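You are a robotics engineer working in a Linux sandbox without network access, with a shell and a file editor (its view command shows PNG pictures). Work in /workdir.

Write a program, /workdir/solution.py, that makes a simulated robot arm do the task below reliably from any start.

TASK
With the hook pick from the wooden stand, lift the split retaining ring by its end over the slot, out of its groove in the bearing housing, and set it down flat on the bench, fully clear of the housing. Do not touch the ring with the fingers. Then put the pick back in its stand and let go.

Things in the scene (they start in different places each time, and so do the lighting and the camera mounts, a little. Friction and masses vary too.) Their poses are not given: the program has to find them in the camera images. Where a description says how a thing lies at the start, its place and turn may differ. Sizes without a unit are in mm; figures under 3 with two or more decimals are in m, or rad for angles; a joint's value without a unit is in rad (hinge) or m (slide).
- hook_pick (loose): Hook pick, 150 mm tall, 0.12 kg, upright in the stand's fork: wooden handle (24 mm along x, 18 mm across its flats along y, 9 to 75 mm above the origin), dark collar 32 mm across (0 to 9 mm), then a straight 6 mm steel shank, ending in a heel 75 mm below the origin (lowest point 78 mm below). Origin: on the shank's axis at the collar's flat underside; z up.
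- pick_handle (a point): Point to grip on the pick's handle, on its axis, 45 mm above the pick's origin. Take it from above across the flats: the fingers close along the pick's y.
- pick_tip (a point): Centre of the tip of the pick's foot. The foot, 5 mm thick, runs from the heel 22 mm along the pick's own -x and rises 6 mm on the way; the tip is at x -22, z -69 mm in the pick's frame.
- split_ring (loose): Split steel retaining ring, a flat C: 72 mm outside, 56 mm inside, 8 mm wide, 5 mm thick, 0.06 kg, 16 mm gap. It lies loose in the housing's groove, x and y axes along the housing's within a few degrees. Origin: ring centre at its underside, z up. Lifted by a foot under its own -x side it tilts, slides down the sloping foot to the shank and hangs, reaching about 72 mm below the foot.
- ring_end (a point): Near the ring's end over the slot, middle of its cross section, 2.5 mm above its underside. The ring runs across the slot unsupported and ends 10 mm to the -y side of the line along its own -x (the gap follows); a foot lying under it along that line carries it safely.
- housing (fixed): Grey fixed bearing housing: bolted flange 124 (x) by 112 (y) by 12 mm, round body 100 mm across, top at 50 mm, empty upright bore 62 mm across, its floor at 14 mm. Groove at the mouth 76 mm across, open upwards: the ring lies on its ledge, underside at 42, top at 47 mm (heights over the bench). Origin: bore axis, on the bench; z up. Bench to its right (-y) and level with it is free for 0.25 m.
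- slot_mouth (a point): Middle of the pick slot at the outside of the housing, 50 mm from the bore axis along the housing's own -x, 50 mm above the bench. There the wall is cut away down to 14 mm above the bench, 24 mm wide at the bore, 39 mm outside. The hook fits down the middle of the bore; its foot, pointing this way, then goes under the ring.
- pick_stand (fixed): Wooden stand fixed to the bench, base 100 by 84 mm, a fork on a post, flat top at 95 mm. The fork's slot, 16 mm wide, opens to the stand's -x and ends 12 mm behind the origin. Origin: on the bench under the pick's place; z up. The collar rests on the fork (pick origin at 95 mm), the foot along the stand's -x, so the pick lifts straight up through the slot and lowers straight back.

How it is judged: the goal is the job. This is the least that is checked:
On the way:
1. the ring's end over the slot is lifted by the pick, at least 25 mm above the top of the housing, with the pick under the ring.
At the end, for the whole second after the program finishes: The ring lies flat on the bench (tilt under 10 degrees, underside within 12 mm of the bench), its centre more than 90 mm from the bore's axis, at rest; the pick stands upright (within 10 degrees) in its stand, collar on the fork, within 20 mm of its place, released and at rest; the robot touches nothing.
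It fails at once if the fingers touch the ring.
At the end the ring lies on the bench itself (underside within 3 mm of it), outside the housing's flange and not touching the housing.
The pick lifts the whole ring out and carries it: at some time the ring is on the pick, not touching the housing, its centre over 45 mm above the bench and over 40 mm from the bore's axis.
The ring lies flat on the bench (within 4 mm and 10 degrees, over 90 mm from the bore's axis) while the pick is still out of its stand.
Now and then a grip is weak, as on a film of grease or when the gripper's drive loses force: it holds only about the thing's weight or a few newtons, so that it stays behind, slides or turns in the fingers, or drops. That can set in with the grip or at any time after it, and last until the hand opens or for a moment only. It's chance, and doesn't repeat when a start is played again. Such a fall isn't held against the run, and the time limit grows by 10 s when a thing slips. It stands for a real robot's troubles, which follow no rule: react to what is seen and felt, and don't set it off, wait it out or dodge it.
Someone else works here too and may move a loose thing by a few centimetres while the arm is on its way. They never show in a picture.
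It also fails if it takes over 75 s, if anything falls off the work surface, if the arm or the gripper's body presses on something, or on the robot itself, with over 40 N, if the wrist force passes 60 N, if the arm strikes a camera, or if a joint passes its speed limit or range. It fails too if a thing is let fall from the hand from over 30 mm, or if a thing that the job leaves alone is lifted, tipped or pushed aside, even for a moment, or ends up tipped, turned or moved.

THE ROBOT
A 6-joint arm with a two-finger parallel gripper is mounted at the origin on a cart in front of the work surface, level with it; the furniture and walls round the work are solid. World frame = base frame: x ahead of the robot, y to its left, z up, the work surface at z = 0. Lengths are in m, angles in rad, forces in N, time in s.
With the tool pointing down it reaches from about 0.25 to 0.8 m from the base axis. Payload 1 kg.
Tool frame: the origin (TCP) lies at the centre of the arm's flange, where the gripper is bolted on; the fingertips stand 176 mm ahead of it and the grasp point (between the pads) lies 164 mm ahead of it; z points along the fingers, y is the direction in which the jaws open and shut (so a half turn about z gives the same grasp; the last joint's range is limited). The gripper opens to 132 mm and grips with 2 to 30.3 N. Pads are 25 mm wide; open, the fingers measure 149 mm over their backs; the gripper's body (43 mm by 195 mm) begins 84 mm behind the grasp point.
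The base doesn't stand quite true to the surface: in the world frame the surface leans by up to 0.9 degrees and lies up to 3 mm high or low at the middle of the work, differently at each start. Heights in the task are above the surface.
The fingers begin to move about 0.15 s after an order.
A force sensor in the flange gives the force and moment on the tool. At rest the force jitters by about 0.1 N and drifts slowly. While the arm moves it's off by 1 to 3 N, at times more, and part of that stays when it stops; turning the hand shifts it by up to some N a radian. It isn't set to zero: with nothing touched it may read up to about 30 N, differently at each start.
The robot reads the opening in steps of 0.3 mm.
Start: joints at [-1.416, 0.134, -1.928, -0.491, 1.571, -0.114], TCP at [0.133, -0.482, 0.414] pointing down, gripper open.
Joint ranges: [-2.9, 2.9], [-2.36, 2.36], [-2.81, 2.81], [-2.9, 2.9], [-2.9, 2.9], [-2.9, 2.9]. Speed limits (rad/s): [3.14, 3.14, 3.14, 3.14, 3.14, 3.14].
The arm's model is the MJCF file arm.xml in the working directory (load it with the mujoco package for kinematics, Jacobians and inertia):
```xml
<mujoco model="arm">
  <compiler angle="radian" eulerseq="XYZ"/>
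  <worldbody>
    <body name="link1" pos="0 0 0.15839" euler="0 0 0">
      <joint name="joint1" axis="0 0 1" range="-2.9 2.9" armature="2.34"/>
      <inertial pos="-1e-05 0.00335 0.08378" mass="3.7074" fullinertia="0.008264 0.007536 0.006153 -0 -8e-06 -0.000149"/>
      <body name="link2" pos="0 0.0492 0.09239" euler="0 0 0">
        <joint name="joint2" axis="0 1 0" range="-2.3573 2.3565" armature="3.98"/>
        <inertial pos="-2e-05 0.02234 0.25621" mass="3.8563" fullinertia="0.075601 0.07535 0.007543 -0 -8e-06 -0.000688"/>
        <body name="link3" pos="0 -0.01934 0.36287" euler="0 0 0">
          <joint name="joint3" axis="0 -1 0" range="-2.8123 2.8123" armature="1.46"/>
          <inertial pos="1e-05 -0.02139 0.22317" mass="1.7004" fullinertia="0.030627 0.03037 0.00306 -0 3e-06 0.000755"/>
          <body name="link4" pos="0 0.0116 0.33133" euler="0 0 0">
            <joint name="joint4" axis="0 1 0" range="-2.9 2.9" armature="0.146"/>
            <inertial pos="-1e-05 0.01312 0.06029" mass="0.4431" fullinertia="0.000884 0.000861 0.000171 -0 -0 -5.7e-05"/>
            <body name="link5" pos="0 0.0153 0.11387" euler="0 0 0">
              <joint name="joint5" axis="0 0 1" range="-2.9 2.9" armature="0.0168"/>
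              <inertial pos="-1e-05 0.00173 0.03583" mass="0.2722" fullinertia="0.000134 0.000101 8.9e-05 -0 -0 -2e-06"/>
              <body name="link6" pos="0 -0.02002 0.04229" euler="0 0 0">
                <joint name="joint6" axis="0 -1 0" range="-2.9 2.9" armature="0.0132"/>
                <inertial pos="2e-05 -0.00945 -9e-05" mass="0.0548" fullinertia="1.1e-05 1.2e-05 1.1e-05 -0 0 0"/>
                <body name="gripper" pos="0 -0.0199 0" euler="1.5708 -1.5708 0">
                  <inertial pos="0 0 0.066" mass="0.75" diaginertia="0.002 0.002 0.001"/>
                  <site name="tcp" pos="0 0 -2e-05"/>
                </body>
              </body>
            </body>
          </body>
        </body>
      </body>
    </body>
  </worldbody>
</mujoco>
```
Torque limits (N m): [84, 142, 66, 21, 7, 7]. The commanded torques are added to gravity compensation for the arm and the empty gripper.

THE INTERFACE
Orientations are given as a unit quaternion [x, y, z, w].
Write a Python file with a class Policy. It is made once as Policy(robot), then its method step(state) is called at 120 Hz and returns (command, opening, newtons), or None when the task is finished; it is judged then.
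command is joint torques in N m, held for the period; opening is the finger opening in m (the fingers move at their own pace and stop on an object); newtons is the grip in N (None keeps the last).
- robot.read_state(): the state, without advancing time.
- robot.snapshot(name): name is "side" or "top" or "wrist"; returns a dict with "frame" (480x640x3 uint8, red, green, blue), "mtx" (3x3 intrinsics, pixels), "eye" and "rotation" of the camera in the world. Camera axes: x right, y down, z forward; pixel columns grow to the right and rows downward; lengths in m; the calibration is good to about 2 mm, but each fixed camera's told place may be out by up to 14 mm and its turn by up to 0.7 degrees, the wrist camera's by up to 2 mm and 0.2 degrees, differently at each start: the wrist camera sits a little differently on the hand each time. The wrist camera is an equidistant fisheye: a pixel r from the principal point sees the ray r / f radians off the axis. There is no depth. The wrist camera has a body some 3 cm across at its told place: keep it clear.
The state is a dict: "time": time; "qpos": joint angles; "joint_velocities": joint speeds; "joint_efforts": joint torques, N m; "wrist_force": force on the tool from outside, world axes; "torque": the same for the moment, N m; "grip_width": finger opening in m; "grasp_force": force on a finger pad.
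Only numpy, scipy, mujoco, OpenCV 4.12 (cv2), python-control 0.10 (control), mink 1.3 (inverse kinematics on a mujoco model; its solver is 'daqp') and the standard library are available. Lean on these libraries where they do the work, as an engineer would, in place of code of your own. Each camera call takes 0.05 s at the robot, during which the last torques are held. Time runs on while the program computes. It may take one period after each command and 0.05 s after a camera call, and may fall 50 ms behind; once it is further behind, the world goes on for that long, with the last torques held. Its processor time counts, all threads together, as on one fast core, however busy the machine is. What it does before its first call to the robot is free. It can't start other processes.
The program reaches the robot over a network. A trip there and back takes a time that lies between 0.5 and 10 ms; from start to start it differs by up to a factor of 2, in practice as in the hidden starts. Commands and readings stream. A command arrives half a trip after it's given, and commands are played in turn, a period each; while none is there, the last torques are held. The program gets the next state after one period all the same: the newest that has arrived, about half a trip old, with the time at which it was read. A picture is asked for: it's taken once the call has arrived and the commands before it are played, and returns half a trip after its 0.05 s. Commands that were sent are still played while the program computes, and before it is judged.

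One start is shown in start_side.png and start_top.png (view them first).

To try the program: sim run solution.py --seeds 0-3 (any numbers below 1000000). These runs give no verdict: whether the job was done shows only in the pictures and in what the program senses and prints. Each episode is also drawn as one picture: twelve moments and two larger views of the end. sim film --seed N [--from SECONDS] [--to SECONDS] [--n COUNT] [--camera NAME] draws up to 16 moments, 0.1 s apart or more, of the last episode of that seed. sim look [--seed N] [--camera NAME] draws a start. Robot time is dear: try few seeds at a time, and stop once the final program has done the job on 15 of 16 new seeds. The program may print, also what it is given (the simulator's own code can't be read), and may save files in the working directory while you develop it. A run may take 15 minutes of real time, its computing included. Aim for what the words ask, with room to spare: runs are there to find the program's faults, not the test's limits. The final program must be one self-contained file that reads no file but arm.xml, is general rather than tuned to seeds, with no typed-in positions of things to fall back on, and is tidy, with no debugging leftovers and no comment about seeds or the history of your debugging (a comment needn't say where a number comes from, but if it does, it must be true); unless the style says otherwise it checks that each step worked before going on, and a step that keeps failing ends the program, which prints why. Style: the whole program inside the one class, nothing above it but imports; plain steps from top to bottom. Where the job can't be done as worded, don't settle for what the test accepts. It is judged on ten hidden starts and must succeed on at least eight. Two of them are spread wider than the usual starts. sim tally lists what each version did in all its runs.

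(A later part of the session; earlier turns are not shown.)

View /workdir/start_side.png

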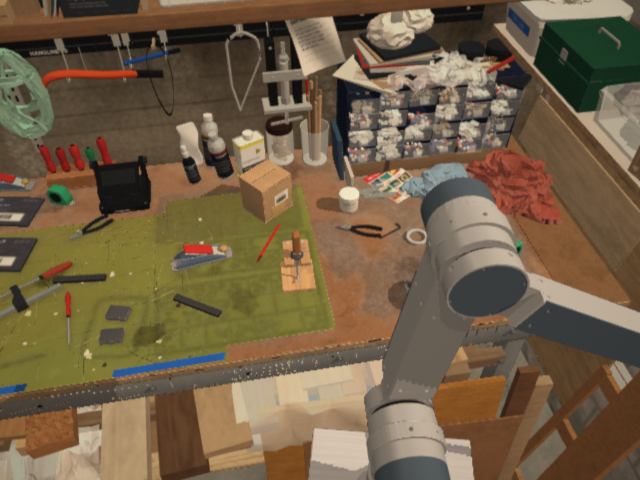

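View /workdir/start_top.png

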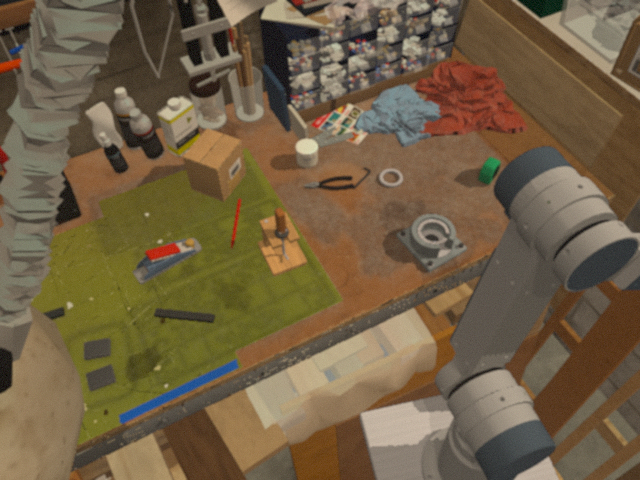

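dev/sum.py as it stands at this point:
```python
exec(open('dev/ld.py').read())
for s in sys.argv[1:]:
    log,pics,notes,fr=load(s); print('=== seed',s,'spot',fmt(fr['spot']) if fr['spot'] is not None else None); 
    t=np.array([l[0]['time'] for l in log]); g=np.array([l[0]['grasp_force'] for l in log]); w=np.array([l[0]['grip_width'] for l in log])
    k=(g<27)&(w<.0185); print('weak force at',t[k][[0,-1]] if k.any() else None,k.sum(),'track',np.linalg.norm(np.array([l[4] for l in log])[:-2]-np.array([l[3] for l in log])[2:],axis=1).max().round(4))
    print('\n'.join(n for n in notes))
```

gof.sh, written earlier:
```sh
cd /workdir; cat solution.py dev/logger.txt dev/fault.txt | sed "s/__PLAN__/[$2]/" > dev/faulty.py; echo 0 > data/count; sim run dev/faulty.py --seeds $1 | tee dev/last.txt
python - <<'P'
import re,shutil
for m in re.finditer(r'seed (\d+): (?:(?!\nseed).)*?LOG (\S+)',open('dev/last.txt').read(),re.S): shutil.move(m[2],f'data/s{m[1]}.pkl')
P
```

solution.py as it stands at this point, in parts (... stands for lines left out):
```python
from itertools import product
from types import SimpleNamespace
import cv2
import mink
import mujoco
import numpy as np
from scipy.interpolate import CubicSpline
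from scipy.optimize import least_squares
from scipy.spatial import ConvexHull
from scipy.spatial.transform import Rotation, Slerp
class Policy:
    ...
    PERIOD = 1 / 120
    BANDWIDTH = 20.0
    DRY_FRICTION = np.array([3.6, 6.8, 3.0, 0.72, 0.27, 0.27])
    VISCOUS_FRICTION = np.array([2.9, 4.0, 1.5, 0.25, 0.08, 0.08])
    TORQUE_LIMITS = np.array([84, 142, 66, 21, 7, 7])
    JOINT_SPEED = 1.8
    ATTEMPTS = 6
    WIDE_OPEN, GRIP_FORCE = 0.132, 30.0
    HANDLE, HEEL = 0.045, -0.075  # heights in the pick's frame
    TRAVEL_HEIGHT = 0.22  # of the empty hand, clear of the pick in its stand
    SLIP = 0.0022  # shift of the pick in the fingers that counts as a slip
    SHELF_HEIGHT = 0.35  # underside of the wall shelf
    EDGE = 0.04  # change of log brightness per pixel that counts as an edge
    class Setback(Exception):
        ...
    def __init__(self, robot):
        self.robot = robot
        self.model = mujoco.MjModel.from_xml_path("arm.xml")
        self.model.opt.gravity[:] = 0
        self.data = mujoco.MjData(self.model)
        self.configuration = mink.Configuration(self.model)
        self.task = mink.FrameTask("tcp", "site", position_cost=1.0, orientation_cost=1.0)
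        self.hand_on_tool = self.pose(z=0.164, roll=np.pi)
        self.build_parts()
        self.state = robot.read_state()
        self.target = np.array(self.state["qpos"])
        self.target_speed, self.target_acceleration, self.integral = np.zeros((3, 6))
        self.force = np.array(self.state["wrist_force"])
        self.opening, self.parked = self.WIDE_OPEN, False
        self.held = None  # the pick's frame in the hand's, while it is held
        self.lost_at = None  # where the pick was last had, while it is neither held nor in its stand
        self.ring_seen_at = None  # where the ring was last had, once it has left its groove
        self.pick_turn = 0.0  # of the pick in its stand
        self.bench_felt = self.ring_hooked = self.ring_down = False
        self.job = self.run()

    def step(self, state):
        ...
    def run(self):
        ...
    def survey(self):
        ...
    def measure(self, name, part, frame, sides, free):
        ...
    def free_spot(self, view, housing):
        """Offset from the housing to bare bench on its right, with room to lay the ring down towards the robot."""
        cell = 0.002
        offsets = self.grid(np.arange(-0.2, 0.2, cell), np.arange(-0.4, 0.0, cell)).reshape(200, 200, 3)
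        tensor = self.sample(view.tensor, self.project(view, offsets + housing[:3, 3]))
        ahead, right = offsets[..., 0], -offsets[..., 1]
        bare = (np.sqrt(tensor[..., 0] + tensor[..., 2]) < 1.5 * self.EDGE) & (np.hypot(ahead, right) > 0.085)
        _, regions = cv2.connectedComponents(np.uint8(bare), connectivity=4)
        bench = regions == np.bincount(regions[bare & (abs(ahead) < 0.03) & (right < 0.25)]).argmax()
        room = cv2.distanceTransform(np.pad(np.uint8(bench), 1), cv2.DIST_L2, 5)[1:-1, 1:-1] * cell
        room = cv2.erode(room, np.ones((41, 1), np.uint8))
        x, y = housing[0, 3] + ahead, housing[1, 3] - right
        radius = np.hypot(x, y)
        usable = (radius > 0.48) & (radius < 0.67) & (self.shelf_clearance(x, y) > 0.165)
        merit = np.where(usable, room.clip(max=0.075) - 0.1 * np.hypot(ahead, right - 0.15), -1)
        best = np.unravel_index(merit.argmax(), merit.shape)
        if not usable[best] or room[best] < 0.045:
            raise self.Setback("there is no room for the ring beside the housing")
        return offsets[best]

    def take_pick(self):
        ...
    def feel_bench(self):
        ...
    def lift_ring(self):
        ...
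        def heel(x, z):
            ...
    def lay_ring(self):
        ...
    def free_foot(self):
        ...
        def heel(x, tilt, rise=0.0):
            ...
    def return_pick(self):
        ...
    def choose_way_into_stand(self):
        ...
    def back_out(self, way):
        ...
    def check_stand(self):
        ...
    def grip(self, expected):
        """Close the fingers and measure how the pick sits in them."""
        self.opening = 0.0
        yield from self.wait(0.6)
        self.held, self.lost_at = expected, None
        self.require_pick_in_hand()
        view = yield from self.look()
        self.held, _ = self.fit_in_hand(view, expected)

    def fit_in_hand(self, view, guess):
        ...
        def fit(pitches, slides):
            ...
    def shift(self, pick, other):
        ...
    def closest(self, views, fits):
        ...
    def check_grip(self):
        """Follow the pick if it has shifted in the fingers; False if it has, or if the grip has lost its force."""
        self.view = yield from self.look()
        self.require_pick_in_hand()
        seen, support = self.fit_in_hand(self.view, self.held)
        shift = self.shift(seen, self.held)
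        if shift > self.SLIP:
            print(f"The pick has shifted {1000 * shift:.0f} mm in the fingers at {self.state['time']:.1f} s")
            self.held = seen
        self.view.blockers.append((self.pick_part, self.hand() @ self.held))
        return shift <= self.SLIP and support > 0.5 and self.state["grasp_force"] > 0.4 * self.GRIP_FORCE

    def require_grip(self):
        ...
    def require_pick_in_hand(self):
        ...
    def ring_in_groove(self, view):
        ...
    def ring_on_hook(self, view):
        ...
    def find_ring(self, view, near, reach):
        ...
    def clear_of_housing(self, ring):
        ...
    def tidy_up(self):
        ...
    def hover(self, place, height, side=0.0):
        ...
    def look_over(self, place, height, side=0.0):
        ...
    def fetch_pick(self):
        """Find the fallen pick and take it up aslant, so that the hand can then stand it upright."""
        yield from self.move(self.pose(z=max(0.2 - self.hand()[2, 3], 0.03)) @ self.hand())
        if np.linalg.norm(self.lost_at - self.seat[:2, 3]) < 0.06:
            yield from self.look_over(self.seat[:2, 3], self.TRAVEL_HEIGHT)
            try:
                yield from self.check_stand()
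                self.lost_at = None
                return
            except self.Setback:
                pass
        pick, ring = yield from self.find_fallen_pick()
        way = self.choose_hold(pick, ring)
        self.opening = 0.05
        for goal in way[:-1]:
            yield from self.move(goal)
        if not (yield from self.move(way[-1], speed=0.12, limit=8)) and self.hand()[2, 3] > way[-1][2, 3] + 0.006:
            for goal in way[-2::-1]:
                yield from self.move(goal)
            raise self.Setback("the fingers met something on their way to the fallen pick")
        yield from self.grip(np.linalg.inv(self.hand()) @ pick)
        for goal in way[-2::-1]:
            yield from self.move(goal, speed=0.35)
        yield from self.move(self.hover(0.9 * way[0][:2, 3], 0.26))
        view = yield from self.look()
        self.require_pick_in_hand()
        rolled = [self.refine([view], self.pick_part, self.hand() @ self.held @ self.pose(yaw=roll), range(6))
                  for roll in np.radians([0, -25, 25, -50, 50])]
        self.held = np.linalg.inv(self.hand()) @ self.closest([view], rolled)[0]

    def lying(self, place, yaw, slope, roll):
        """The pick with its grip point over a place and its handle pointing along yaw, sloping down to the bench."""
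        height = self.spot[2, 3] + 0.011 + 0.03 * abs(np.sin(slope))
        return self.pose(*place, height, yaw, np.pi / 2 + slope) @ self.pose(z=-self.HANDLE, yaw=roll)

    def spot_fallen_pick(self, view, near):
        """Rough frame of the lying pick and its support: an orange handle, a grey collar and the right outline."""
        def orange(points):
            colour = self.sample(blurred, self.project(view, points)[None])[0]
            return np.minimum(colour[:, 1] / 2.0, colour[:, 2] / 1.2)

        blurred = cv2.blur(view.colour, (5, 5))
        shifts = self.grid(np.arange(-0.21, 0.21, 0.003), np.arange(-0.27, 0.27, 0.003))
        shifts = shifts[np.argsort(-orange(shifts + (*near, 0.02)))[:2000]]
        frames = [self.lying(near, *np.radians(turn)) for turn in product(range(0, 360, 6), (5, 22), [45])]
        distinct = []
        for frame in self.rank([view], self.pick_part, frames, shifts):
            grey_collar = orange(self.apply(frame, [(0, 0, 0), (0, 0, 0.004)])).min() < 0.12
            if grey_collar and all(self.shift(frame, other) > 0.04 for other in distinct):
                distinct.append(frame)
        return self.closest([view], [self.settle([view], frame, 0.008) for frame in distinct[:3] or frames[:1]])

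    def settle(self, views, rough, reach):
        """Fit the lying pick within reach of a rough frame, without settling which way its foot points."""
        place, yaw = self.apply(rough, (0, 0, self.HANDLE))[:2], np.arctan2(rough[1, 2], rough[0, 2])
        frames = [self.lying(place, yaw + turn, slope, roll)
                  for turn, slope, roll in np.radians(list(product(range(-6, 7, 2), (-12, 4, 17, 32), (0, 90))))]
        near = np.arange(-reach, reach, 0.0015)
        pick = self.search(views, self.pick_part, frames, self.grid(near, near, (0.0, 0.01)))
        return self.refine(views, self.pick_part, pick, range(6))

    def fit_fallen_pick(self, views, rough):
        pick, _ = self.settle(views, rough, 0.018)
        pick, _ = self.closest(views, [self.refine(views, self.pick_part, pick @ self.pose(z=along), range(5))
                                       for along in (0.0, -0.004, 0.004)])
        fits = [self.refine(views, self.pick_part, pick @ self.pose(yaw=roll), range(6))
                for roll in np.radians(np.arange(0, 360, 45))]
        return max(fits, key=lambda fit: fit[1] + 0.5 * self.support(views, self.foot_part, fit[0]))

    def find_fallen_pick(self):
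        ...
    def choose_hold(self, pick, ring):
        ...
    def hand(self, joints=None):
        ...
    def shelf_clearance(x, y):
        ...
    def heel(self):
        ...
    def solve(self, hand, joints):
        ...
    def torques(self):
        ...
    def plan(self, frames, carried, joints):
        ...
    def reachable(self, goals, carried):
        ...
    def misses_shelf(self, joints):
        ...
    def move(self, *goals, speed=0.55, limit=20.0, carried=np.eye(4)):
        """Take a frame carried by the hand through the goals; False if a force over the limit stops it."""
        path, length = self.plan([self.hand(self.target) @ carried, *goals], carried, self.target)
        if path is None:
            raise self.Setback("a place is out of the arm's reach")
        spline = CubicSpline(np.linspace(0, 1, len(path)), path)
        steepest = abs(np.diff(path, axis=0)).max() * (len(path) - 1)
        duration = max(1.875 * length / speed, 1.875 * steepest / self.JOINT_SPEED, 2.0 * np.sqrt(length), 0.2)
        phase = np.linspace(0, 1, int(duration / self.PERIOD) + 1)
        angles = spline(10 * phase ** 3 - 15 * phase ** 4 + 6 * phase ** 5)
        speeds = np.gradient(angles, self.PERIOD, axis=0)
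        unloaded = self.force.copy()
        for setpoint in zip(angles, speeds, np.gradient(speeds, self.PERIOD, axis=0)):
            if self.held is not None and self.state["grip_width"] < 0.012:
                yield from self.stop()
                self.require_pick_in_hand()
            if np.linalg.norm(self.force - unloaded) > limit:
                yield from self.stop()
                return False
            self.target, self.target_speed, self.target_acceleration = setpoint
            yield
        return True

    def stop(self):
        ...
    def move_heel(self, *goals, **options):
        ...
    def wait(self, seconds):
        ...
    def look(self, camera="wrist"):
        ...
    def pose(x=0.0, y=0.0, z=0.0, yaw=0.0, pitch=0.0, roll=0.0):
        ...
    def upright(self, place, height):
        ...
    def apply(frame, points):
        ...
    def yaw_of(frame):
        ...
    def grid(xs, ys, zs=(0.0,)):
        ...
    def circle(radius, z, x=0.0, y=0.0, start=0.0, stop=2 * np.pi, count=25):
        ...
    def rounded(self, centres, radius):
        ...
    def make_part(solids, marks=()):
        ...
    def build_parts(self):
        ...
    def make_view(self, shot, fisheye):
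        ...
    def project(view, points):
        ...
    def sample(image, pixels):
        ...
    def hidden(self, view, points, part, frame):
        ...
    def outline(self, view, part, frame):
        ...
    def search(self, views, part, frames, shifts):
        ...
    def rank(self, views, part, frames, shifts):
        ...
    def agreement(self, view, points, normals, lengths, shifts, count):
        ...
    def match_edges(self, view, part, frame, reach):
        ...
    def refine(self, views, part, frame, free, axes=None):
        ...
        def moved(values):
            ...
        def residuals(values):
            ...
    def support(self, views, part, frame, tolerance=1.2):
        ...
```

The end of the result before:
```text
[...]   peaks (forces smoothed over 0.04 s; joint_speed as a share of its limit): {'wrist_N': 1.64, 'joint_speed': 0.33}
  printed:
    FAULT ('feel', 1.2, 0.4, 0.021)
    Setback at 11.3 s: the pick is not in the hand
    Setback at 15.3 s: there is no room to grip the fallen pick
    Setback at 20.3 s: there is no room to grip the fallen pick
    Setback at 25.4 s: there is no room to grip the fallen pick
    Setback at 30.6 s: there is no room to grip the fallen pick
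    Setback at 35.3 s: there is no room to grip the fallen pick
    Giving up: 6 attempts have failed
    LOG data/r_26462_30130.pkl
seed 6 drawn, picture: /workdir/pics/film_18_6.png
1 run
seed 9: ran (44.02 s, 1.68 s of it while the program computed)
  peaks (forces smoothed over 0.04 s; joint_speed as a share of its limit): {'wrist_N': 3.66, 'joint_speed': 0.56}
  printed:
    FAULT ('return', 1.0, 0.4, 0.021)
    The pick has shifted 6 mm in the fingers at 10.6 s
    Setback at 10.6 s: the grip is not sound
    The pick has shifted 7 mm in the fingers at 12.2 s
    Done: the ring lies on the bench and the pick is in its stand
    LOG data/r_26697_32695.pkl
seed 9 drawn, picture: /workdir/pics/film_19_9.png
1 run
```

```bash
cd /workdir; python dev/sum.py 9 | uniq -w 14 | sed -n 2,24p; cat > dev/t15.py <<'E'
exec(open('dev/ld.py').read())
log,pics,notes,fr=load(6); print(notes[18:36:3])
class R:
    def read_state(s): return dict(qpos=log[-1][1],wrist_force=np.zeros(3))
p=Policy(R()); vars(p).update(fr)
X=[view(q) for q in pics[11:13]]; pick,_=p.fit_fallen_pick(X,pics[11]['fits'][0][1]); ring=p.find_ring(X[1],pick[:2,3],.12); print(fmt(pick),ring)
ms=p.misses_shelf; pl=p.plan; re=p.reachable
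def a(j):
    r=ms(j)
    if not r: print(' shelf',fmt(p.hand(j)),p.configuration.data.xpos[4:].round(2).tolist())
    return r
def b(*k):
    r=pl(*k)
    if r[0] is None: print(' ik',fmt(k[0][-1]))
    return r
p.misses_shelf=a;p.plan=b
p.choose_hold(pick,ring)
E
python dev/t15.py 2>&1 | head -30
```

```text
weak force at [ 8.842 41.567] 90 track 0.0023
0.11 pic 0 housing_part  [701.3, 111.5, 0.0, 31.0, 0.0, 0.0] 0.72
0.11 pic 0 stand_part  [522.4, 403.2, 0.0, -18.4, 0.0, 0.0] 0.68
4.08 pic 1 housing_part  [690.5, 110.1, -4.8, 31.8, 0.0, 0.0] 0.72
5.05 pic 2 housing_part  [691.2, 109.5, -3.0, 31.9, 0.0, 0.0] 0.77
6.33 pic 3 stand_part  [507.2, 399.7, -0.9, -17.5, 0.0, 0.0] 0.64
7.15 pic 4 stand_part  [507.0, 399.1, -2.2, -17.5, -0.2, -0.9] 0.68
7.32 pic 5 pick_part  [504.9, 402.7, 92.7, -19.0, 0.0, 0.0] 0.85
8.15 pic 6 pick_part  [504.5, 402.8, 92.7, -16.5, 0.0, 0.0] 0.84
9.14 pic 7 pick_part HAND [-0.2, -1.1, -45.2, 0.0, -0.9, -0.0] 0.88
9.54 pic 8 pick_part HAND [-0.2, -1.1, -44.8, 0.0, -0.8, -0.0] 0.9
10.56 pic 9 pick_part HAND [1.5, -1.1, -47.5, -0.0, -3.2, 0.0] 0.76
11.15 pic 10 pick_part HAND [0.0, -1.1, -51.6, -0.0, -0.4, 0.0] 0.9
11.57 FAULT
12.22 pic 11 pick_part HAND [0.2, -1.2, -56.9, -0.0, -2.7, 0.0] 0.76
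13.93 pic 12 pick_part  [507.5, 401.1, 92.7, -18.1, 0.0, 0.0] 0.96
14.08 pic 13 pick_part  [507.5, 401.1, 92.7, -18.2, 0.0, 0.0] 0.98
15.00 pic 14 pick_part  [507.1, 401.3, 92.7, -18.2, 0.0, 0.0] 0.89
15.97 pic 15 pick_part HAND [0.1, -1.1, -45.5, -0.0, -0.9, -0.0] 0.85
16.37 pic 16 pick_part HAND [0.2, -1.1, -45.3, 0.0, -0.8, -0.0] 0.85
17.38 pic 17 pick_part HAND [0.1, -1.1, -44.6, 0.0, -0.4, -0.0] 0.88
19.54 pic 18 pick_part HAND [0.1, -1.1, -45.2, -0.0, -0.6, -0.0] 0.89
21.38 STOPPED 4 [640.5, -161.4, 122.0, 0.1, 0.7, 0.0]
['15.31 pic 13 pick_part  [603.0, -315.8, 17.9, 32.1, 3.3, 96.5] 0.94', '15.31 pic 13 pick_part  [603.0, -315.8, 17.9, 32.1, 3.3, 96.5] 0.94', '15.31 pic 13 pick_part  [603.4, -315.2, 18.3, -42.6, -83.7, 165.2] 0.72', '15.31 pic 13 pick_part  [602.9, -315.7, 18.0, -153.6, 39.5, -98.3] 0.82', '15.31 pic 13 ring_part  [706.0, -359.4, 1.6, 0.0, 0.0, 0.0] 0.53', '17.55 pic 14 pick_part  [399.7, -108.5, 2.8, -148.5, 76.0, -78.0] 0.61']
[ 603.  -315.7   16.    32.     2.5   95.5] None
 ik [ 624.  -349.5   83.   121.8  -45.     0. ]
 ik [ 633.4 -364.7   83.   121.8  -45.     0. ]
 ik [ 624.  -349.5   83.   -58.2   45.    -0. ]
 ik [ 633.4 -364.7   83.   -58.2   45.    -0. ]
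 ik [ 624.  -349.5   82.5  121.8  -33.     0. ]
 ik [ 633.4 -364.7   82.5  121.8  -33.     0. ]
 shelf [ 624.  -239.2   87.5  -58.2   33.     0. ] [[0.56, -0.28, 0.34], [0.65, -0.32, 0.28], [0.68, -0.32, 0.24], [0.67, -0.32, 0.23]]
 ik [ 633.4 -364.7   82.5  -58.2   33.     0. ]
 shelf [ 624.  -275.8   85.5  121.8  -20.    -0. ] [[0.53, -0.27, 0.33], [0.63, -0.31, 0.29], [0.66, -0.33, 0.26], [0.65, -0.32, 0.24]]
 shelf [ 633.4 -256.6   86.9  121.8  -20.    -0. ] [[0.53, -0.26, 0.33], [0.64, -0.3, 0.29], [0.67, -0.31, 0.26], [0.66, -0.3, 0.24]]
 shelf [ 624.  -275.8   85.5  -58.2   20.     0. ] [[0.53, -0.27, 0.33], [0.63, -0.31, 0.29], [0.66, -0.33, 0.26], [0.65, -0.32, 0.24]]
 shelf [ 633.4 -256.6   86.9  -58.2   20.     0. ] [[0.53, -0.26, 0.33], [0.64, -0.3, 0.29], [0.67, -0.31, 0.26], [0.66, -0.3, 0.24]]
 shelf [ 624.  -349.5   77.6  121.8    0.    -0. ] [[0.49, -0.28, 0.28], [0.59, -0.33, 0.28], [0.62, -0.35, 0.26], [0.62, -0.35, 0.24]]
 shelf [ 633.4 -343.3   79.6  121.8    0.    -0. ] [[0.49, -0.27, 0.28], [0.6, -0.32, 0.28], [0.63, -0.34, 0.26], [0.63, -0.34, 0.24]]
 shelf [ 624.  -349.5   77.6  -58.2   -0.     0. ] [[0.49, -0.28, 0.28], [0.59, -0.33, 0.28], [0.62, -0.35, 0.26], [0.62, -0.35, 0.24]]
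 shelf [ 633.4 -343.3   79.6  -58.2   -0.     0. ] [[0.49, -0.27, 0.28], [0.6, -0.32, 0.28], [0.63, -0.34, 0.26], [0.63, -0.34, 0.24]]
Traceback (most recent call last):
  File "/workdir/dev/t15.py", line 17, in <module>
    p.choose_hold(pick,ring)
    ~~~~~~~~~~~~~^^^^^^^^^^^
  File "/workdir/solution.py", line 508, in choose_hold
    raise self.Setback("there is no room to grip the fallen pick")
solution.Policy.Setback: there is no room to grip the fallen pick
```

```bash
cd /workdir; python -c "
exec(open('dev/ld.py').read())
log=load(9)[0]
print([(round(l[0]['time'],2),round(l[0]['grasp_force'],2)) for l in log[::10] if 9.4<l[0]['time']<11.6])"
python - <<'E'
exec(open('dev/edit.py').read())
rep("self.bench_felt = self.ring_hooked","self.weak_grip = self.bench_felt = self.ring_hooked")
rep("self.held, self.lost_at = expected, None","self.held, self.lost_at, self.weak_grip = expected, None, False")
rep('''        return shift <= self.SLIP and support > 0.5 and self.state["grasp_force"] > 0.4 * self.GRIP_FORCE
''','''        sound = shift <= self.SLIP and support > 0.5 and self.state["grasp_force"] > 0.4 * self.GRIP_FORCE
        self.weak_grip |= not sound
        return sound
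''')
rep('''        duration = max(1.875 * length / speed, 1.875 * steepest / self.JOINT_SPEED, 2.0 * np.sqrt(length), 0.2)
''','''        gently = self.weak_grip and self.held is not None and not self.ring_hooked
        duration = max(1.875 * length / speed, 1.875 * steepest / self.JOINT_SPEED,
                       np.sqrt(5.77 * length / (0.6 if gently else 1.45)), 0.2)  # peaks of a minimum-jerk move
''')
save()
E
bash dev/gof.sh 10 "('feel',2.9,.8,.021)";  bash dev/gof.sh 11 "('return',0.6,.4,.021)"; bash dev/gof.sh 12 "('lift',3.8,.9,.021)"
```

```text
[(9.44, 29.97), (9.53, 29.97), (9.66, 29.97), (9.74, 29.97), (9.82, 29.97), (9.91, 29.97), (9.99, 13.24), (10.07, 30.0), (10.16, 30.0), (10.24, 30.0), (10.32, 30.0), (10.41, 30.0), (10.49, 30.0), (10.85, 30.0), (10.93, 30.0), (11.02, 30.0), (11.1, 30.0), (11.23, 30.0), (11.32, 30.0), (11.4, 30.0), (11.48, 30.0), (11.57, 30.0)]
seed 10: stopped at 75.00 s: out of time (75.0 s, 22.56 s of it while the program computed)
  peaks (forces smoothed over 0.04 s; joint_speed as a share of its limit): {'wrist_N': 6.02, 'joint_speed': 0.46}
  printed:
    FAULT ('feel', 2.9, 0.8, 0.021)
    Setback at 13.5 s: the pick is not in the hand
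    Setback at 27.5 s: the fallen pick was not found
    Setback at 39.5 s: the fallen pick was not found
    Setback at 52.7 s: the fallen pick was not found
    Setback at 64.5 s: the fallen pick was not found
    LOG data/r_25622_30595.pkl
seed 10 drawn, picture: /workdir/pics/film_20_10.png
1 run
seed 11: ran (69.61 s, 3.88 s of it while the program computed)
  peaks (forces smoothed over 0.04 s; joint_speed as a share of its limit): {'wrist_N': 3.42, 'joint_speed': 0.53}
  printed:
    FAULT ('return', 0.6, 0.4, 0.021)
    The pick has shifted 6 mm in the fingers at 12.1 s
    Setback at 12.1 s: the grip is not sound
    Setback at 13.5 s: the pick is not in the hand
    The pick has shifted 6 mm in the fingers at 31.5 s
    Done: the ring lies on the bench and the pick is in its stand
    LOG data/r_29133_32496.pkl
seed 11 drawn, picture: /workdir/pics/film_21_11.png
1 run
seed 12: stopped at 75.00 s: out of time (75.0 s, 20.36 s of it while the program computed)
  peaks (forces smoothed over 0.04 s; joint_speed as a share of its limit): {'wrist_N': 7.27, 'joint_speed': 0.44}
  printed:
    FAULT ('lift', 3.8, 0.9, 0.021)
    Setback at 18.6 s: the pick is not in the hand
    Setback at 32.4 s: the fallen pick was not found
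    Setback at 46.9 s: the fallen pick was not found
    Setback at 61.6 s: the fallen pick was not found
    LOG data/r_29232_32261.pkl
seed 12 drawn, picture: /workdir/pics/film_22_12.png
1 run
```

```bash
cd /workdir; python dev/sum.py 10 | uniq -w 14 | sed -n 10,24p; python dev/sum.py 12 | uniq -w 14 | sed -n 14,28p;  python dev/sum.py 11 | uniq -w 14 | sed -n 2,38p; python -c "
exec(open('dev/ld.py').read())
O=[]
for s in (10,12):
    log,pics,notes,fr=load(s); t=[float(n.split()[0]) for n in notes if 'FAULT' in n][0]; k=[i for i,p in enumerate(pics) if p['t']>t+.5][0]
    O+=[p['frame'][...,::-1] for p in pics[k:k+3]]
log,pics,notes,fr=load(11);O+=[p['frame'][...,::-1] for p in pics[11:20]]
tile(O,3,'m.png')"
```

View /workdir/m.png

```text
6.71 pic 6 pick_part  [572.0, 264.5, 95.9, -3.3, 0.0, 0.0] 0.88
7.67 pic 7 pick_part HAND [0.2, 1.0, -43.1, -0.0, 1.3, -0.0] 0.89
8.48 pic 8 pick_part HAND [0.1, 0.9, -43.1, -0.0, 1.3, -0.0] 0.91
9.50 pic 9 pick_part HAND [-0.0, 1.0, -43.3, 0.0, 1.3, 0.0] 0.93
11.06 pic 10 pick_part HAND [0.3, 1.0, -42.9, -0.0, 1.1, 0.0] 0.96
12.41 FAULT
14.98 pic 11 pick_part  [397.7, -69.3, -4.3, -111.3, 59.2, -36.2] 0.54
17.78 pic 13 pick_part  [398.2, -90.3, 56.8, 101.3, 59.8, 177.0] 0.36
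19.34 pic 14 pick_part  [448.5, -313.4, 33.2, 104.0, 72.6, -3.3] 0.53
21.98 pic 16 pick_part  [380.4, -67.9, 57.4, 100.1, 59.7, 178.2] 0.39
24.27 pic 17 pick_part  [699.8, -371.3, -15.3, 27.9, -2.2, 78.4] 0.41
27.50 pic 19 pick_part  [416.0, -351.7, 3.5, 70.7, -19.1, 79.3] 0.29
29.57 pic 20 pick_part  [396.0, -68.0, -7.6, -113.7, 61.0, -38.1] 0.48
31.60 pic 21 pick_part  [449.0, -316.6, 28.0, 100.1, 74.5, -7.2] 0.57
34.80 pic 23 pick_part  [464.3, -328.7, 17.1, 109.5, 78.0, -3.5] 0.42
11.14 pic 10 pick_part HAND [0.4, -0.1, -44.3, -0.0, -0.3, 0.0] 0.88
12.85 STOPPED 4 [576.9, -185.5, 128.0, 0.1, 0.1, 0.1]
13.53 pic 11 pick_part HAND [0.5, -0.1, -44.0, -0.0, -0.2, -0.0] 0.89
14.64 pic 12 pick_part HAND [0.5, -0.1, -44.4, -0.0, -0.5, 0.0] 0.86
15.91 pic 13 pick_part HAND [0.8, -0.1, -44.1, 0.0, -0.7, -0.0] 0.88
16.63 pic 14 pick_part HAND [0.6, -0.1, -44.0, 0.0, -0.5, 0.0] 0.89
17.21 pic 15 pick_part HAND [0.7, -0.1, -43.6, -0.0, -0.4, -0.0] 0.88
17.33 FAULT
19.66 pic 16 pick_part  [559.3, 19.2, 38.9, -14.4, 74.5, 8.3] 0.79
22.48 pic 18 pick_part  [552.4, 31.2, 32.7, -134.9, 82.7, -115.2] 0.55
24.44 pic 19 pick_part  [365.8, -95.7, 73.5, 100.7, 52.8, -173.7] 0.57
27.55 pic 21 pick_part  [345.2, -139.8, 53.5, -90.5, 57.5, -179.5] 0.36
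29.48 pic 22 pick_part  [556.9, 19.0, 56.9, -39.4, 69.2, -16.7] 0.85
32.38 pic 24 pick_part  [552.6, 31.3, 32.7, -131.9, 81.9, -112.0] 0.58
34.28 pic 25 pick_part  [559.5, 19.1, 37.1, -13.3, 74.6, 9.4] 0.78
weak force at [ 8.033 67.008] 137 track 0.0045
0.11 pic 0 housing_part  [510.3, 83.8, 0.0, 21.3, 0.0, 0.0] 0.65
0.11 pic 0 stand_part  [458.2, 457.3, 0.0, -0.8, 0.0, 0.0] 0.69
3.55 pic 1 housing_part  [531.5, 78.8, -4.8, 21.2, 0.0, 0.0] 0.8
4.49 pic 2 housing_part  [531.5, 78.5, -3.8, 21.2, 0.0, 0.0] 0.79
5.59 pic 3 stand_part  [479.5, 456.8, -6.1, -1.4, 0.0, 0.0] 0.63
6.34 pic 4 stand_part  [481.1, 455.9, -5.9, -1.5, -1.0, -0.5] 0.68
6.51 pic 5 pick_part  [477.2, 455.3, 89.0, -4.3, 0.0, 0.0] 0.93
7.37 pic 6 pick_part  [476.6, 455.8, 89.0, -3.5, 0.0, 0.0] 0.74
8.33 pic 7 pick_part HAND [0.7, -0.8, -44.0, -0.0, -0.7, 0.0] 0.82
8.81 pic 8 pick_part HAND [0.7, -0.8, -44.0, -0.0, -0.7, 0.0] 0.83
9.82 pic 9 pick_part HAND [0.7, -0.8, -43.5, -0.0, -0.5, -0.0] 0.89
12.07 pic 10 pick_part HAND [0.5, -0.9, -45.5, -0.0, -1.5, 0.0] 0.66
12.68 FAULT
14.46 pic 11 pick_part  [606.8, -29.5, 13.8, -76.7, 82.0, -135.5] 0.93
17.33 pic 13 pick_part  [606.8, -29.2, 14.7, -51.9, 82.1, -110.9] 0.93
17.33 pic 13 ring_part  [578.4, 9.3, -3.8, 0.0, 0.0, 0.0] 0.31
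23.57 pic 14 pick_part HAND [24.4, -0.5, -34.7, 166.2, 52.6, -11.0] 0.71
27.61 pic 15 pick_part HAND [24.6, -0.6, -28.7, 179.8, 50.2, -0.4] 0.85
31.50 pic 16 pick_part HAND [23.7, -0.8, -28.5, 179.9, 46.3, -0.4] 0.86
33.60 pic 17 pick_part HAND [23.5, -0.7, -29.8, 179.9, 46.4, -0.4] 0.87
34.02 STOPPED 3 [475.2, 455.9, 129.0, 178.3, 46.3, -0.4]
38.17 pic 18 pick_part  [478.7, 453.4, 89.0, -0.8, 0.0, 0.0] 0.77
38.33 pic 19 pick_part  [478.7, 453.3, 89.0, -0.9, 0.0, 0.0] 0.75
40.38 pic 20 pick_part  [477.3, 455.3, 89.0, -2.9, 0.0, 0.0] 0.78
41.34 pic 21 pick_part HAND [0.4, -0.8, -44.1, -0.0, -0.9, 0.0] 0.87
41.74 pic 22 pick_part HAND [0.5, -0.8, -44.0, 0.0, -0.8, 0.0] 0.88
42.83 pic 23 pick_part HAND [0.5, -0.8, -43.9, 0.0, -0.8, 0.0] 0.9
45.08 pic 24 pick_part HAND [0.8, -0.8, -43.9, -0.0, -1.1, 0.0] 0.89
46.83 STOPPED 4 [618.4, -138.6, 120.3, 0.1, 0.7, 0.0]
47.51 pic 25 pick_part HAND [0.7, -0.8, -44.3, -0.0, -0.9, -0.0] 0.92
48.65 pic 26 pick_part HAND [0.7, -0.8, -43.9, -0.0, -1.1, 0.0] 0.9
49.92 pic 27 pick_part HAND [0.4, -0.8, -44.2, 0.0, -0.7, 0.0] 0.84
50.73 pic 28 pick_part HAND [0.8, -0.9, -44.1, 0.0, -1.1, -0.0] 0.9
51.37 pic 29 pick_part HAND [0.7, -0.8, -43.8, -0.0, -1.0, 0.0] 0.91
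53.16 pic 30 pick_part HAND [0.8, -0.8, -44.5, -0.0, -1.2, 0.0] 0.91
55.81 pic 31 pick_part HAND [0.8, -0.8, -44.5, -0.0, -1.1, 0.0] 0.93
```

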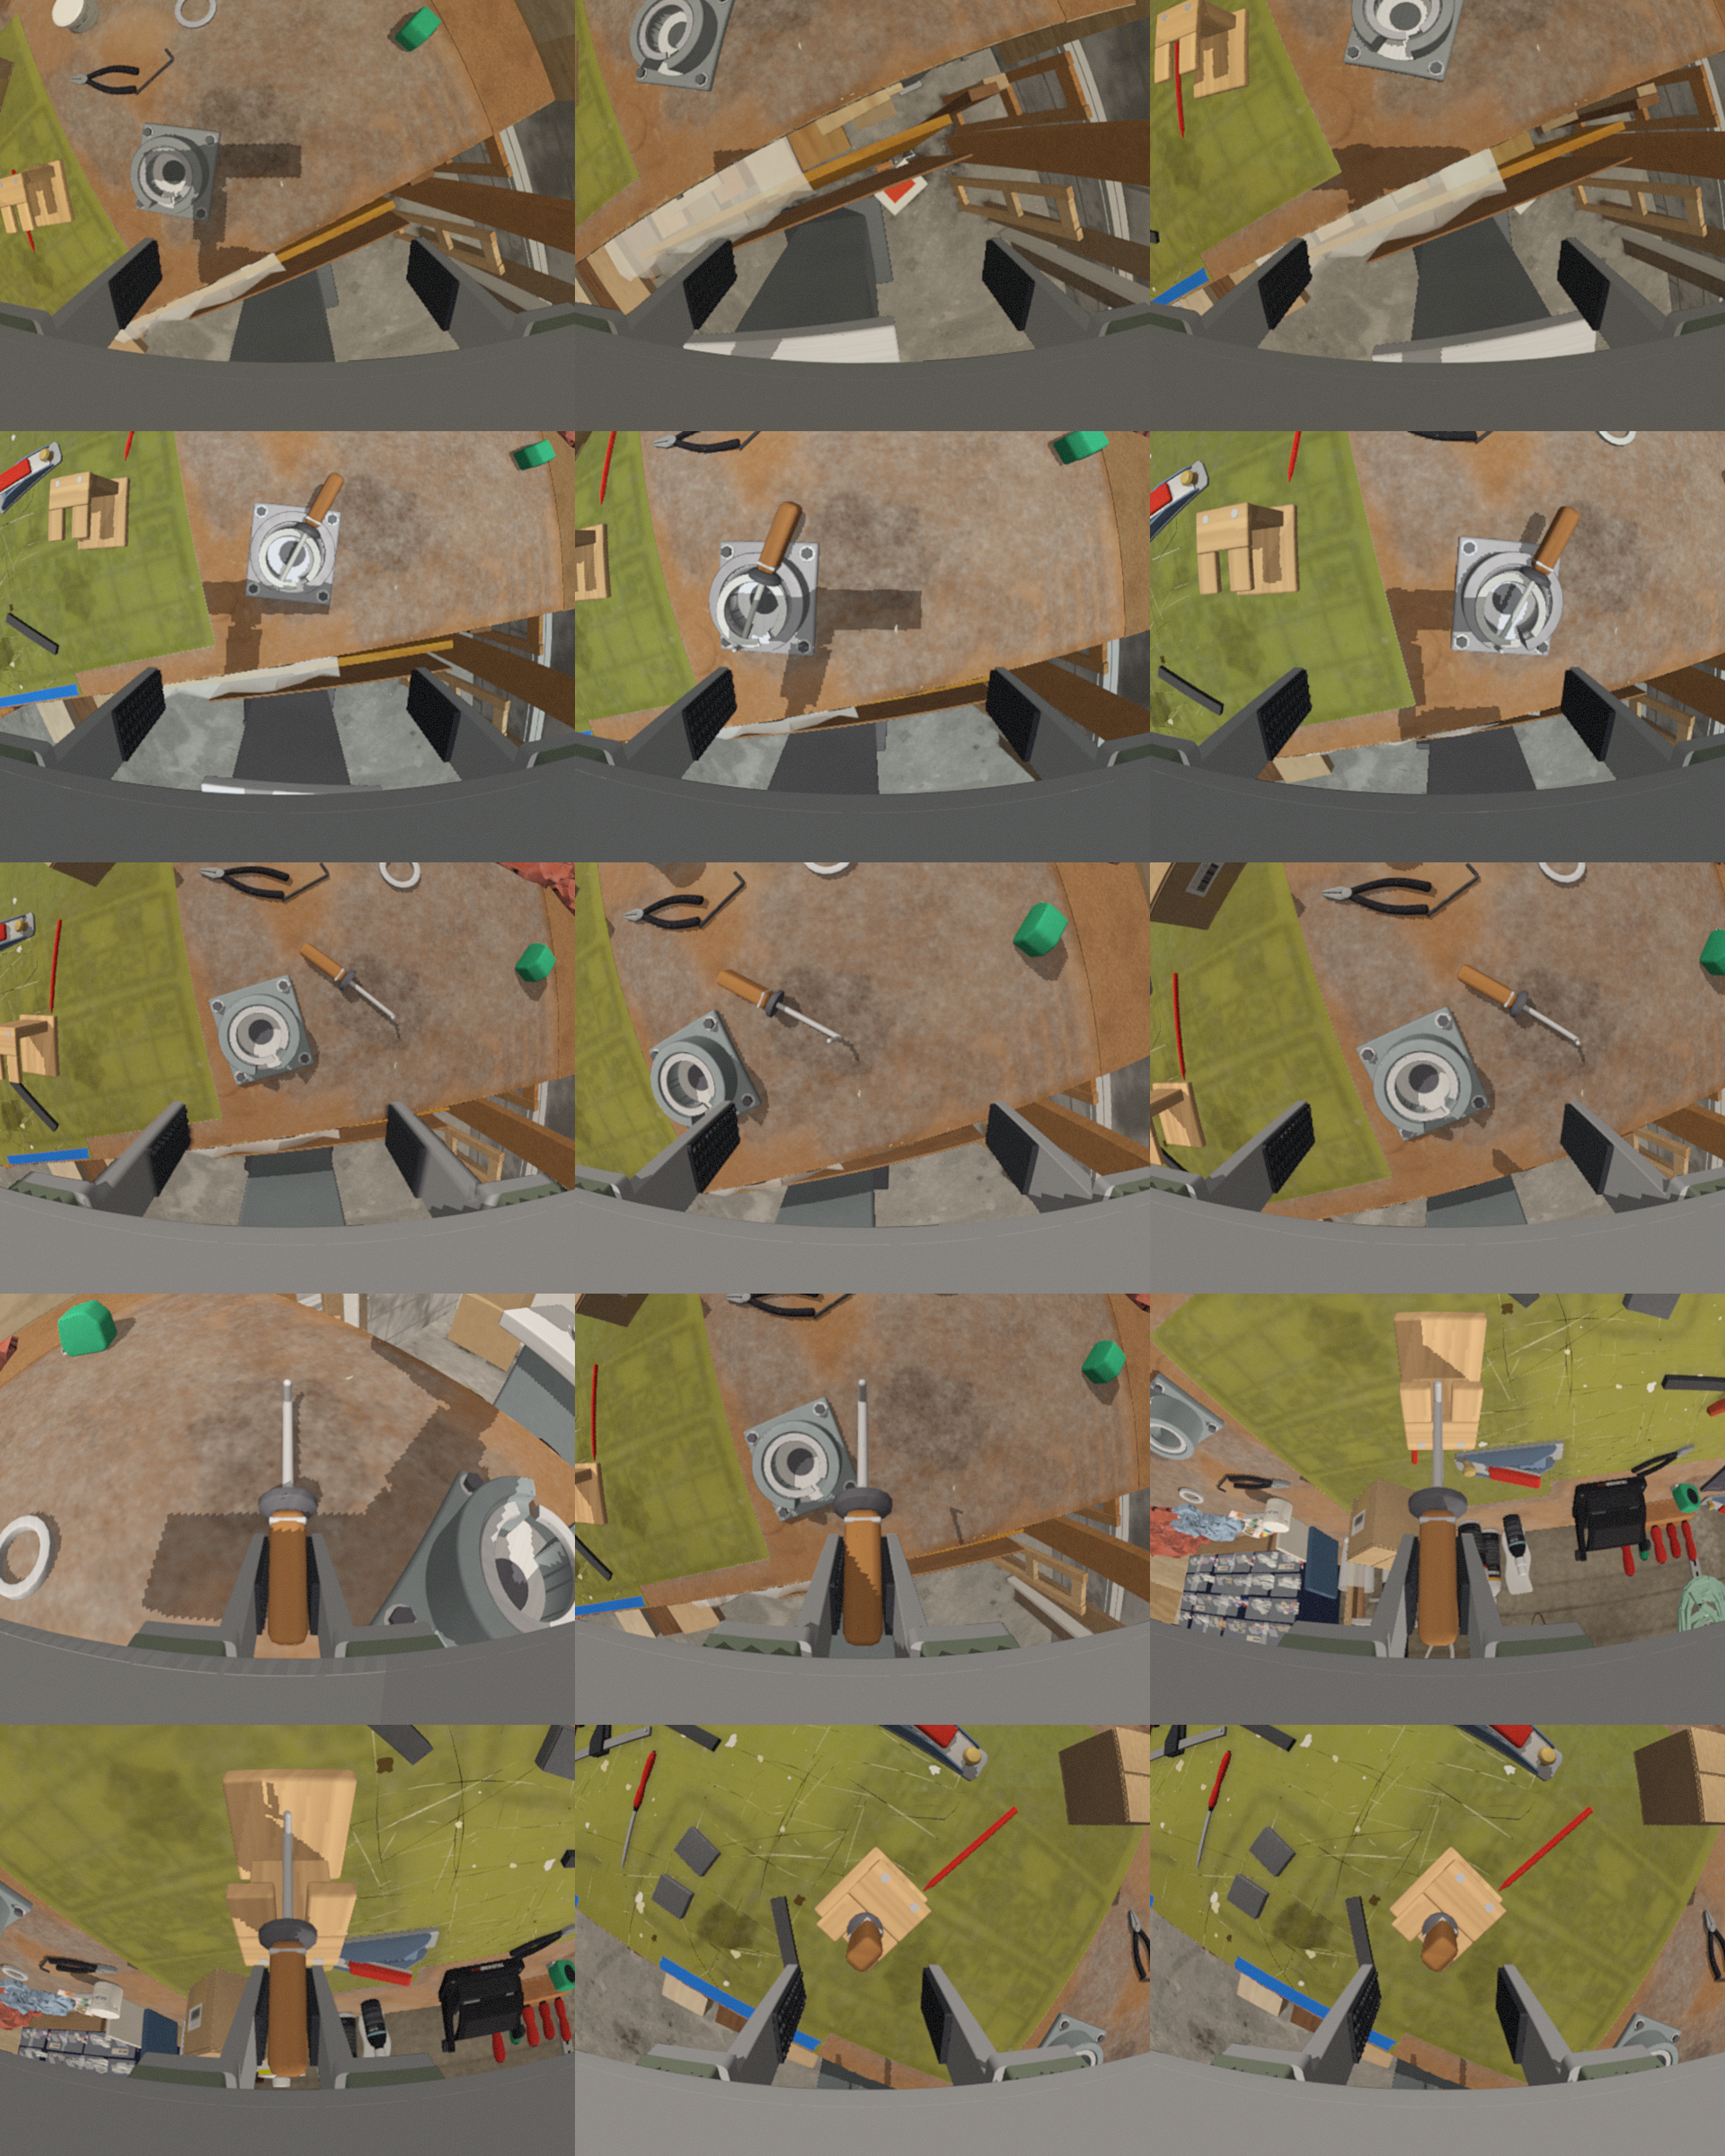

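```bash
cd /workdir; cp data/s12.pkl data/s12b.pkl; python - <<'E'
exec(open('dev/edit.py').read())
rep('''        """The pick with its grip point over a place and its handle pointing along yaw, sloping down to the bench."""
        height = self.spot[2, 3] + 0.011 + 0.03 * abs(np.sin(slope))
''','''        """The pick with its grip point over a place and its handle sloping down along yaw; its lower end rests."""
        height = self.spot[2, 3] + 0.011 + max(0.03 * np.sin(slope), -0.12 * np.sin(slope))
''')
rep("[self.settle([view], frame, 0.008) for","[self.settle([view], frame, 0.008, (4, 17, 32)) for")
rep("def settle(self, views, rough, reach):","def settle(self, views, rough, reach, slopes):")
rep("(-12, 4, 17, 32), (0, 90))","slopes, (0, 90))")
rep("self.settle(views, rough, 0.018)","self.settle(views, rough, 0.024, (-52, -40, -28, -12, 4, 17, 32))")
rep("np.arange(-reach, reach, 0.0015)\n        pick = self.search(views, self.pick_part, frames, self.grid(near, near, (0.0, 0.01)))","np.arange(-reach, reach, 0.002)\n        pick = self.search(views, self.pick_part, frames, self.grid(near, near, (-0.006, 0.003, 0.012)))")
rep('''        for goal in way[-2::-1]:
            yield from self.move(goal, speed=0.35)
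''','''        if pick[2, 2] > 0.3:  # propped up, perhaps with its foot under the ring: draw it out lengthwise
            yield from self.move(self.pose(*0.025 * pick[:3, 2] + (0, 0, 0.004)) @ self.hand(), speed=0.08, limit=10)
        for goal in way[-2::-1]:
            yield from self.move(goal, speed=0.35)
''')
rep("0.1 * np.hypot(ahead, right - 0.15), -1)","0.1 * np.hypot(radius - 0.62, right - 0.15) - 0.05 * abs(ahead), -1)")
save()
E
cat > dev/t16.py <<'E'
exec(open('dev/ld.py').read())
O=[]
for s,k in (('12b',16),('6b',10),(11,11)):
    log,pics,notes,fr=load(s); vars(v).update(fr); W=[view(p) for p in pics[k:k+3]]
    t=time.time(); r,su=v.spot_fallen_pick(W[0],pics[k]['hand'][:2,3]+(.05,0)); f,su=v.fit_fallen_pick(W[1:],r); print(s,fmt(f),f[:3,2],f[:3,0],su,time.time()-t); O+=[draw(w,[(v.pick_part,f)],100,3) for w in W]
tile(O,3,'m.png')
E
OMP_NUM_THREADS=1 python dev/t16.py
```

View /workdir/m.png

```text
12b [ 558.5   19.    50.  -113.6   -2.   -71.8] [ 0.875 -0.37   0.312] [-0.4   -0.916  0.036] 0.5306065683071579 3.077838182449341
6b [ 585.9 -304.3   18.3   26.4    2.9   96.5] [ 0.436 -0.893 -0.112] [ 0.895  0.444 -0.051] 0.9346301308303602 2.992727041244507
11 [ 606.8  -29.1   14.6  -50.6   81.3 -109.6] [ 0.516  0.855 -0.051] [ 0.096 -0.116 -0.989] 0.9410658946418246 3.2881224155426025
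```

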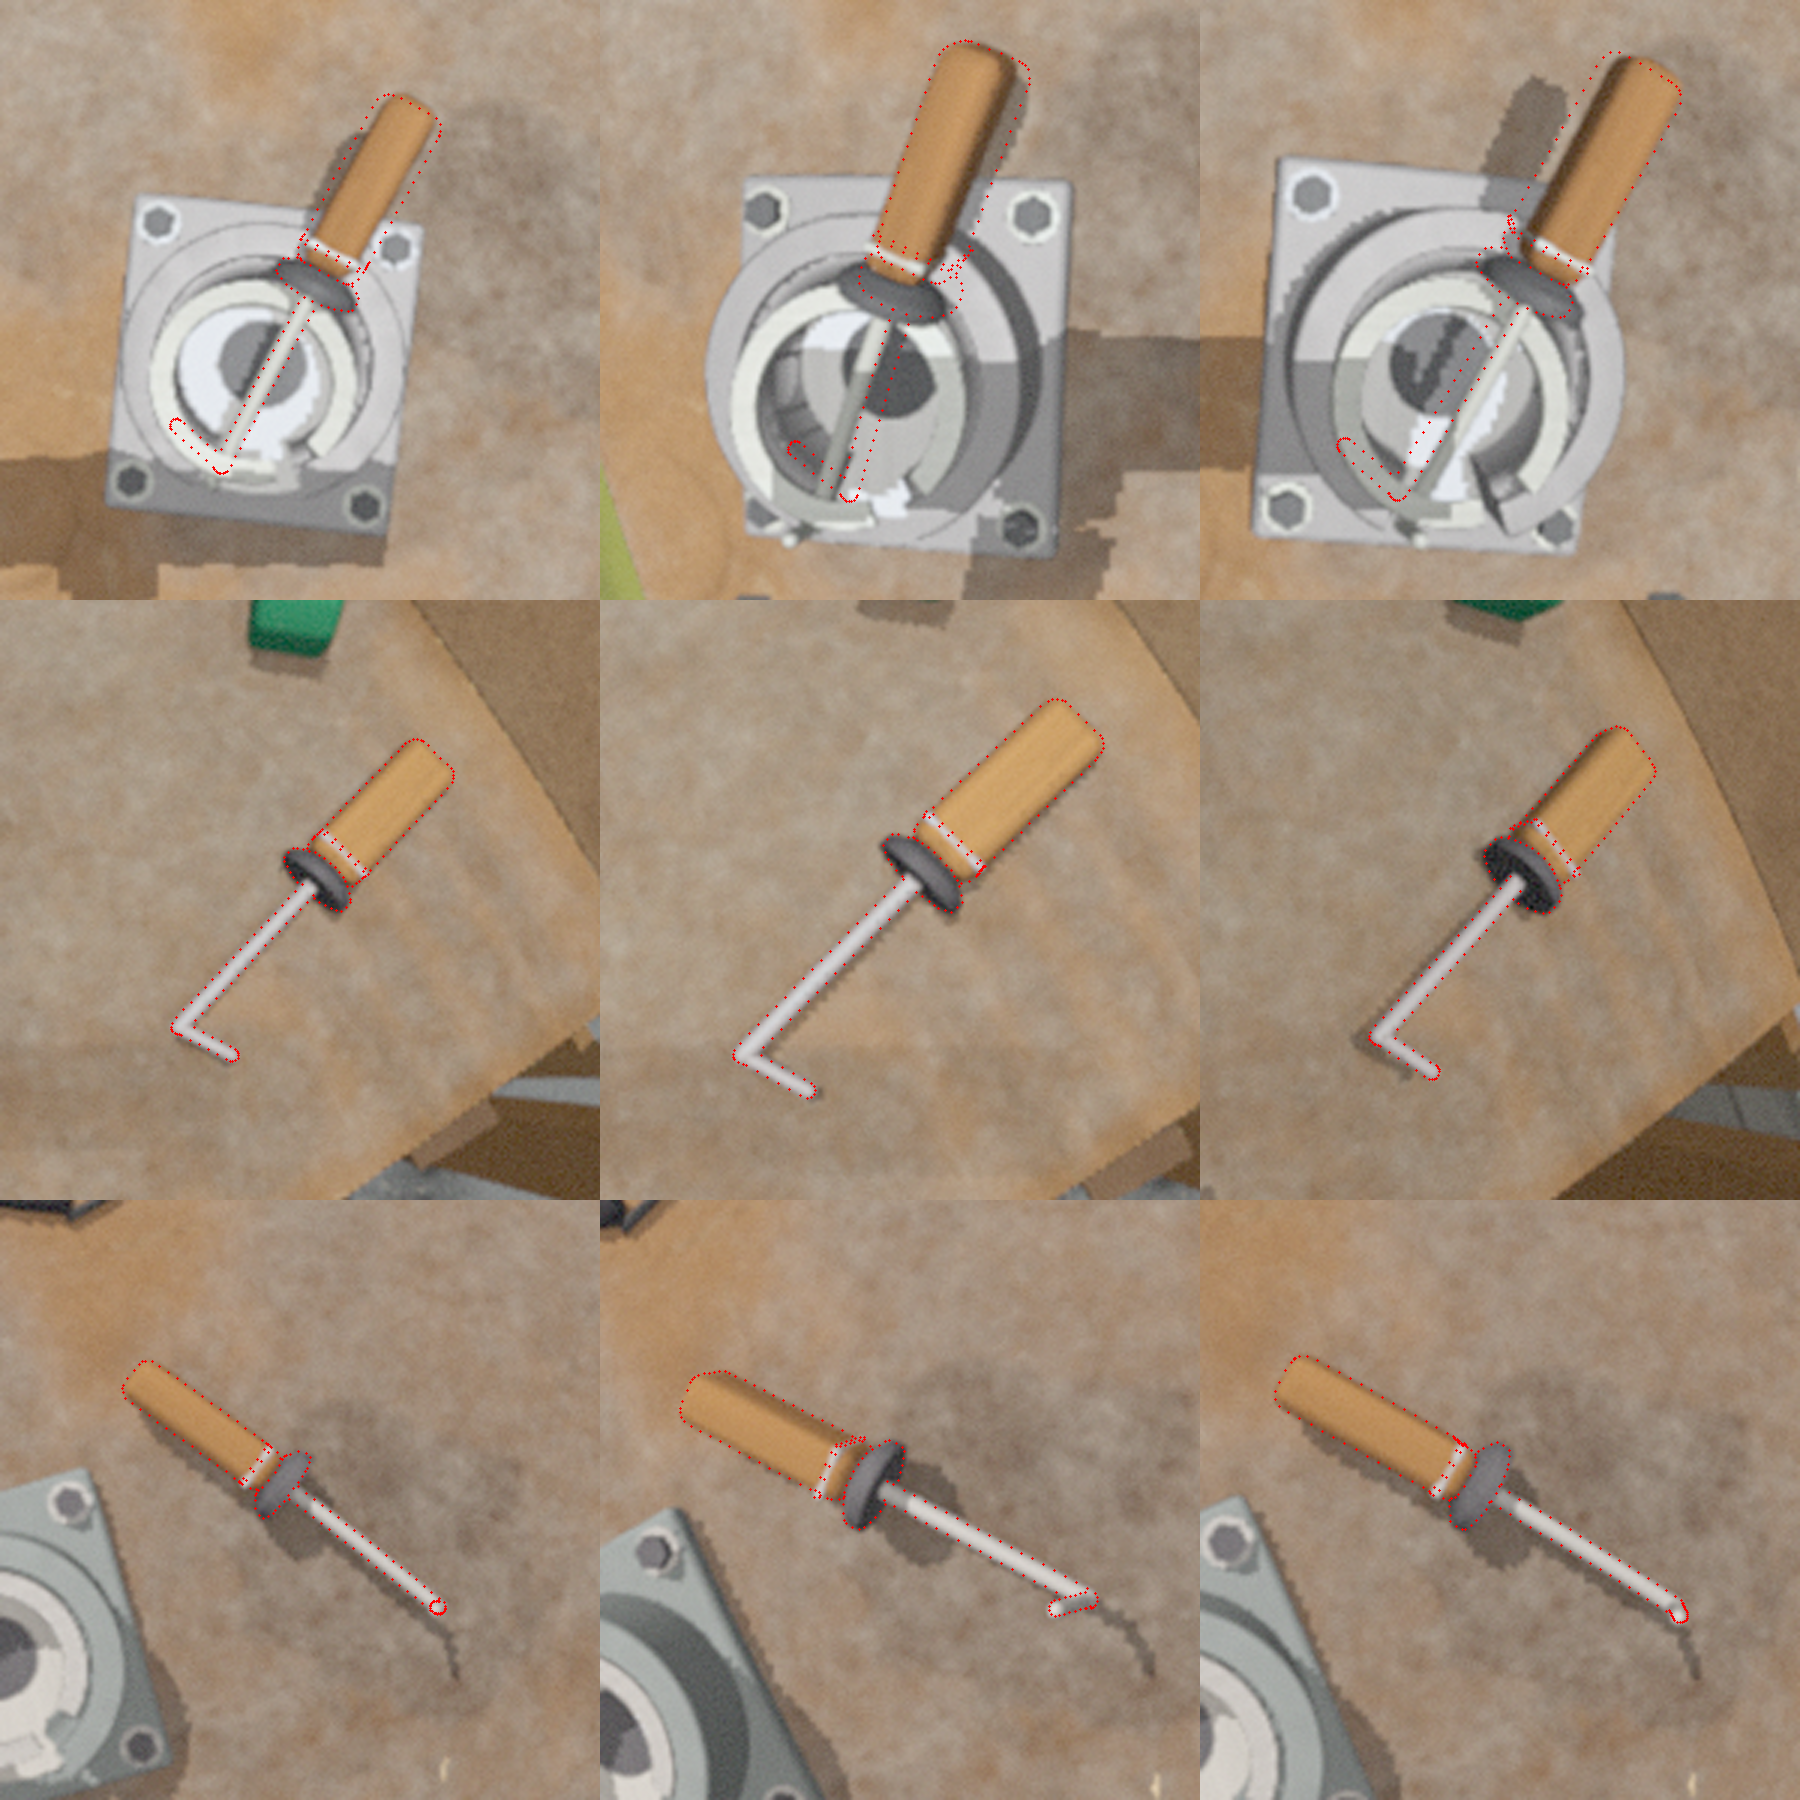

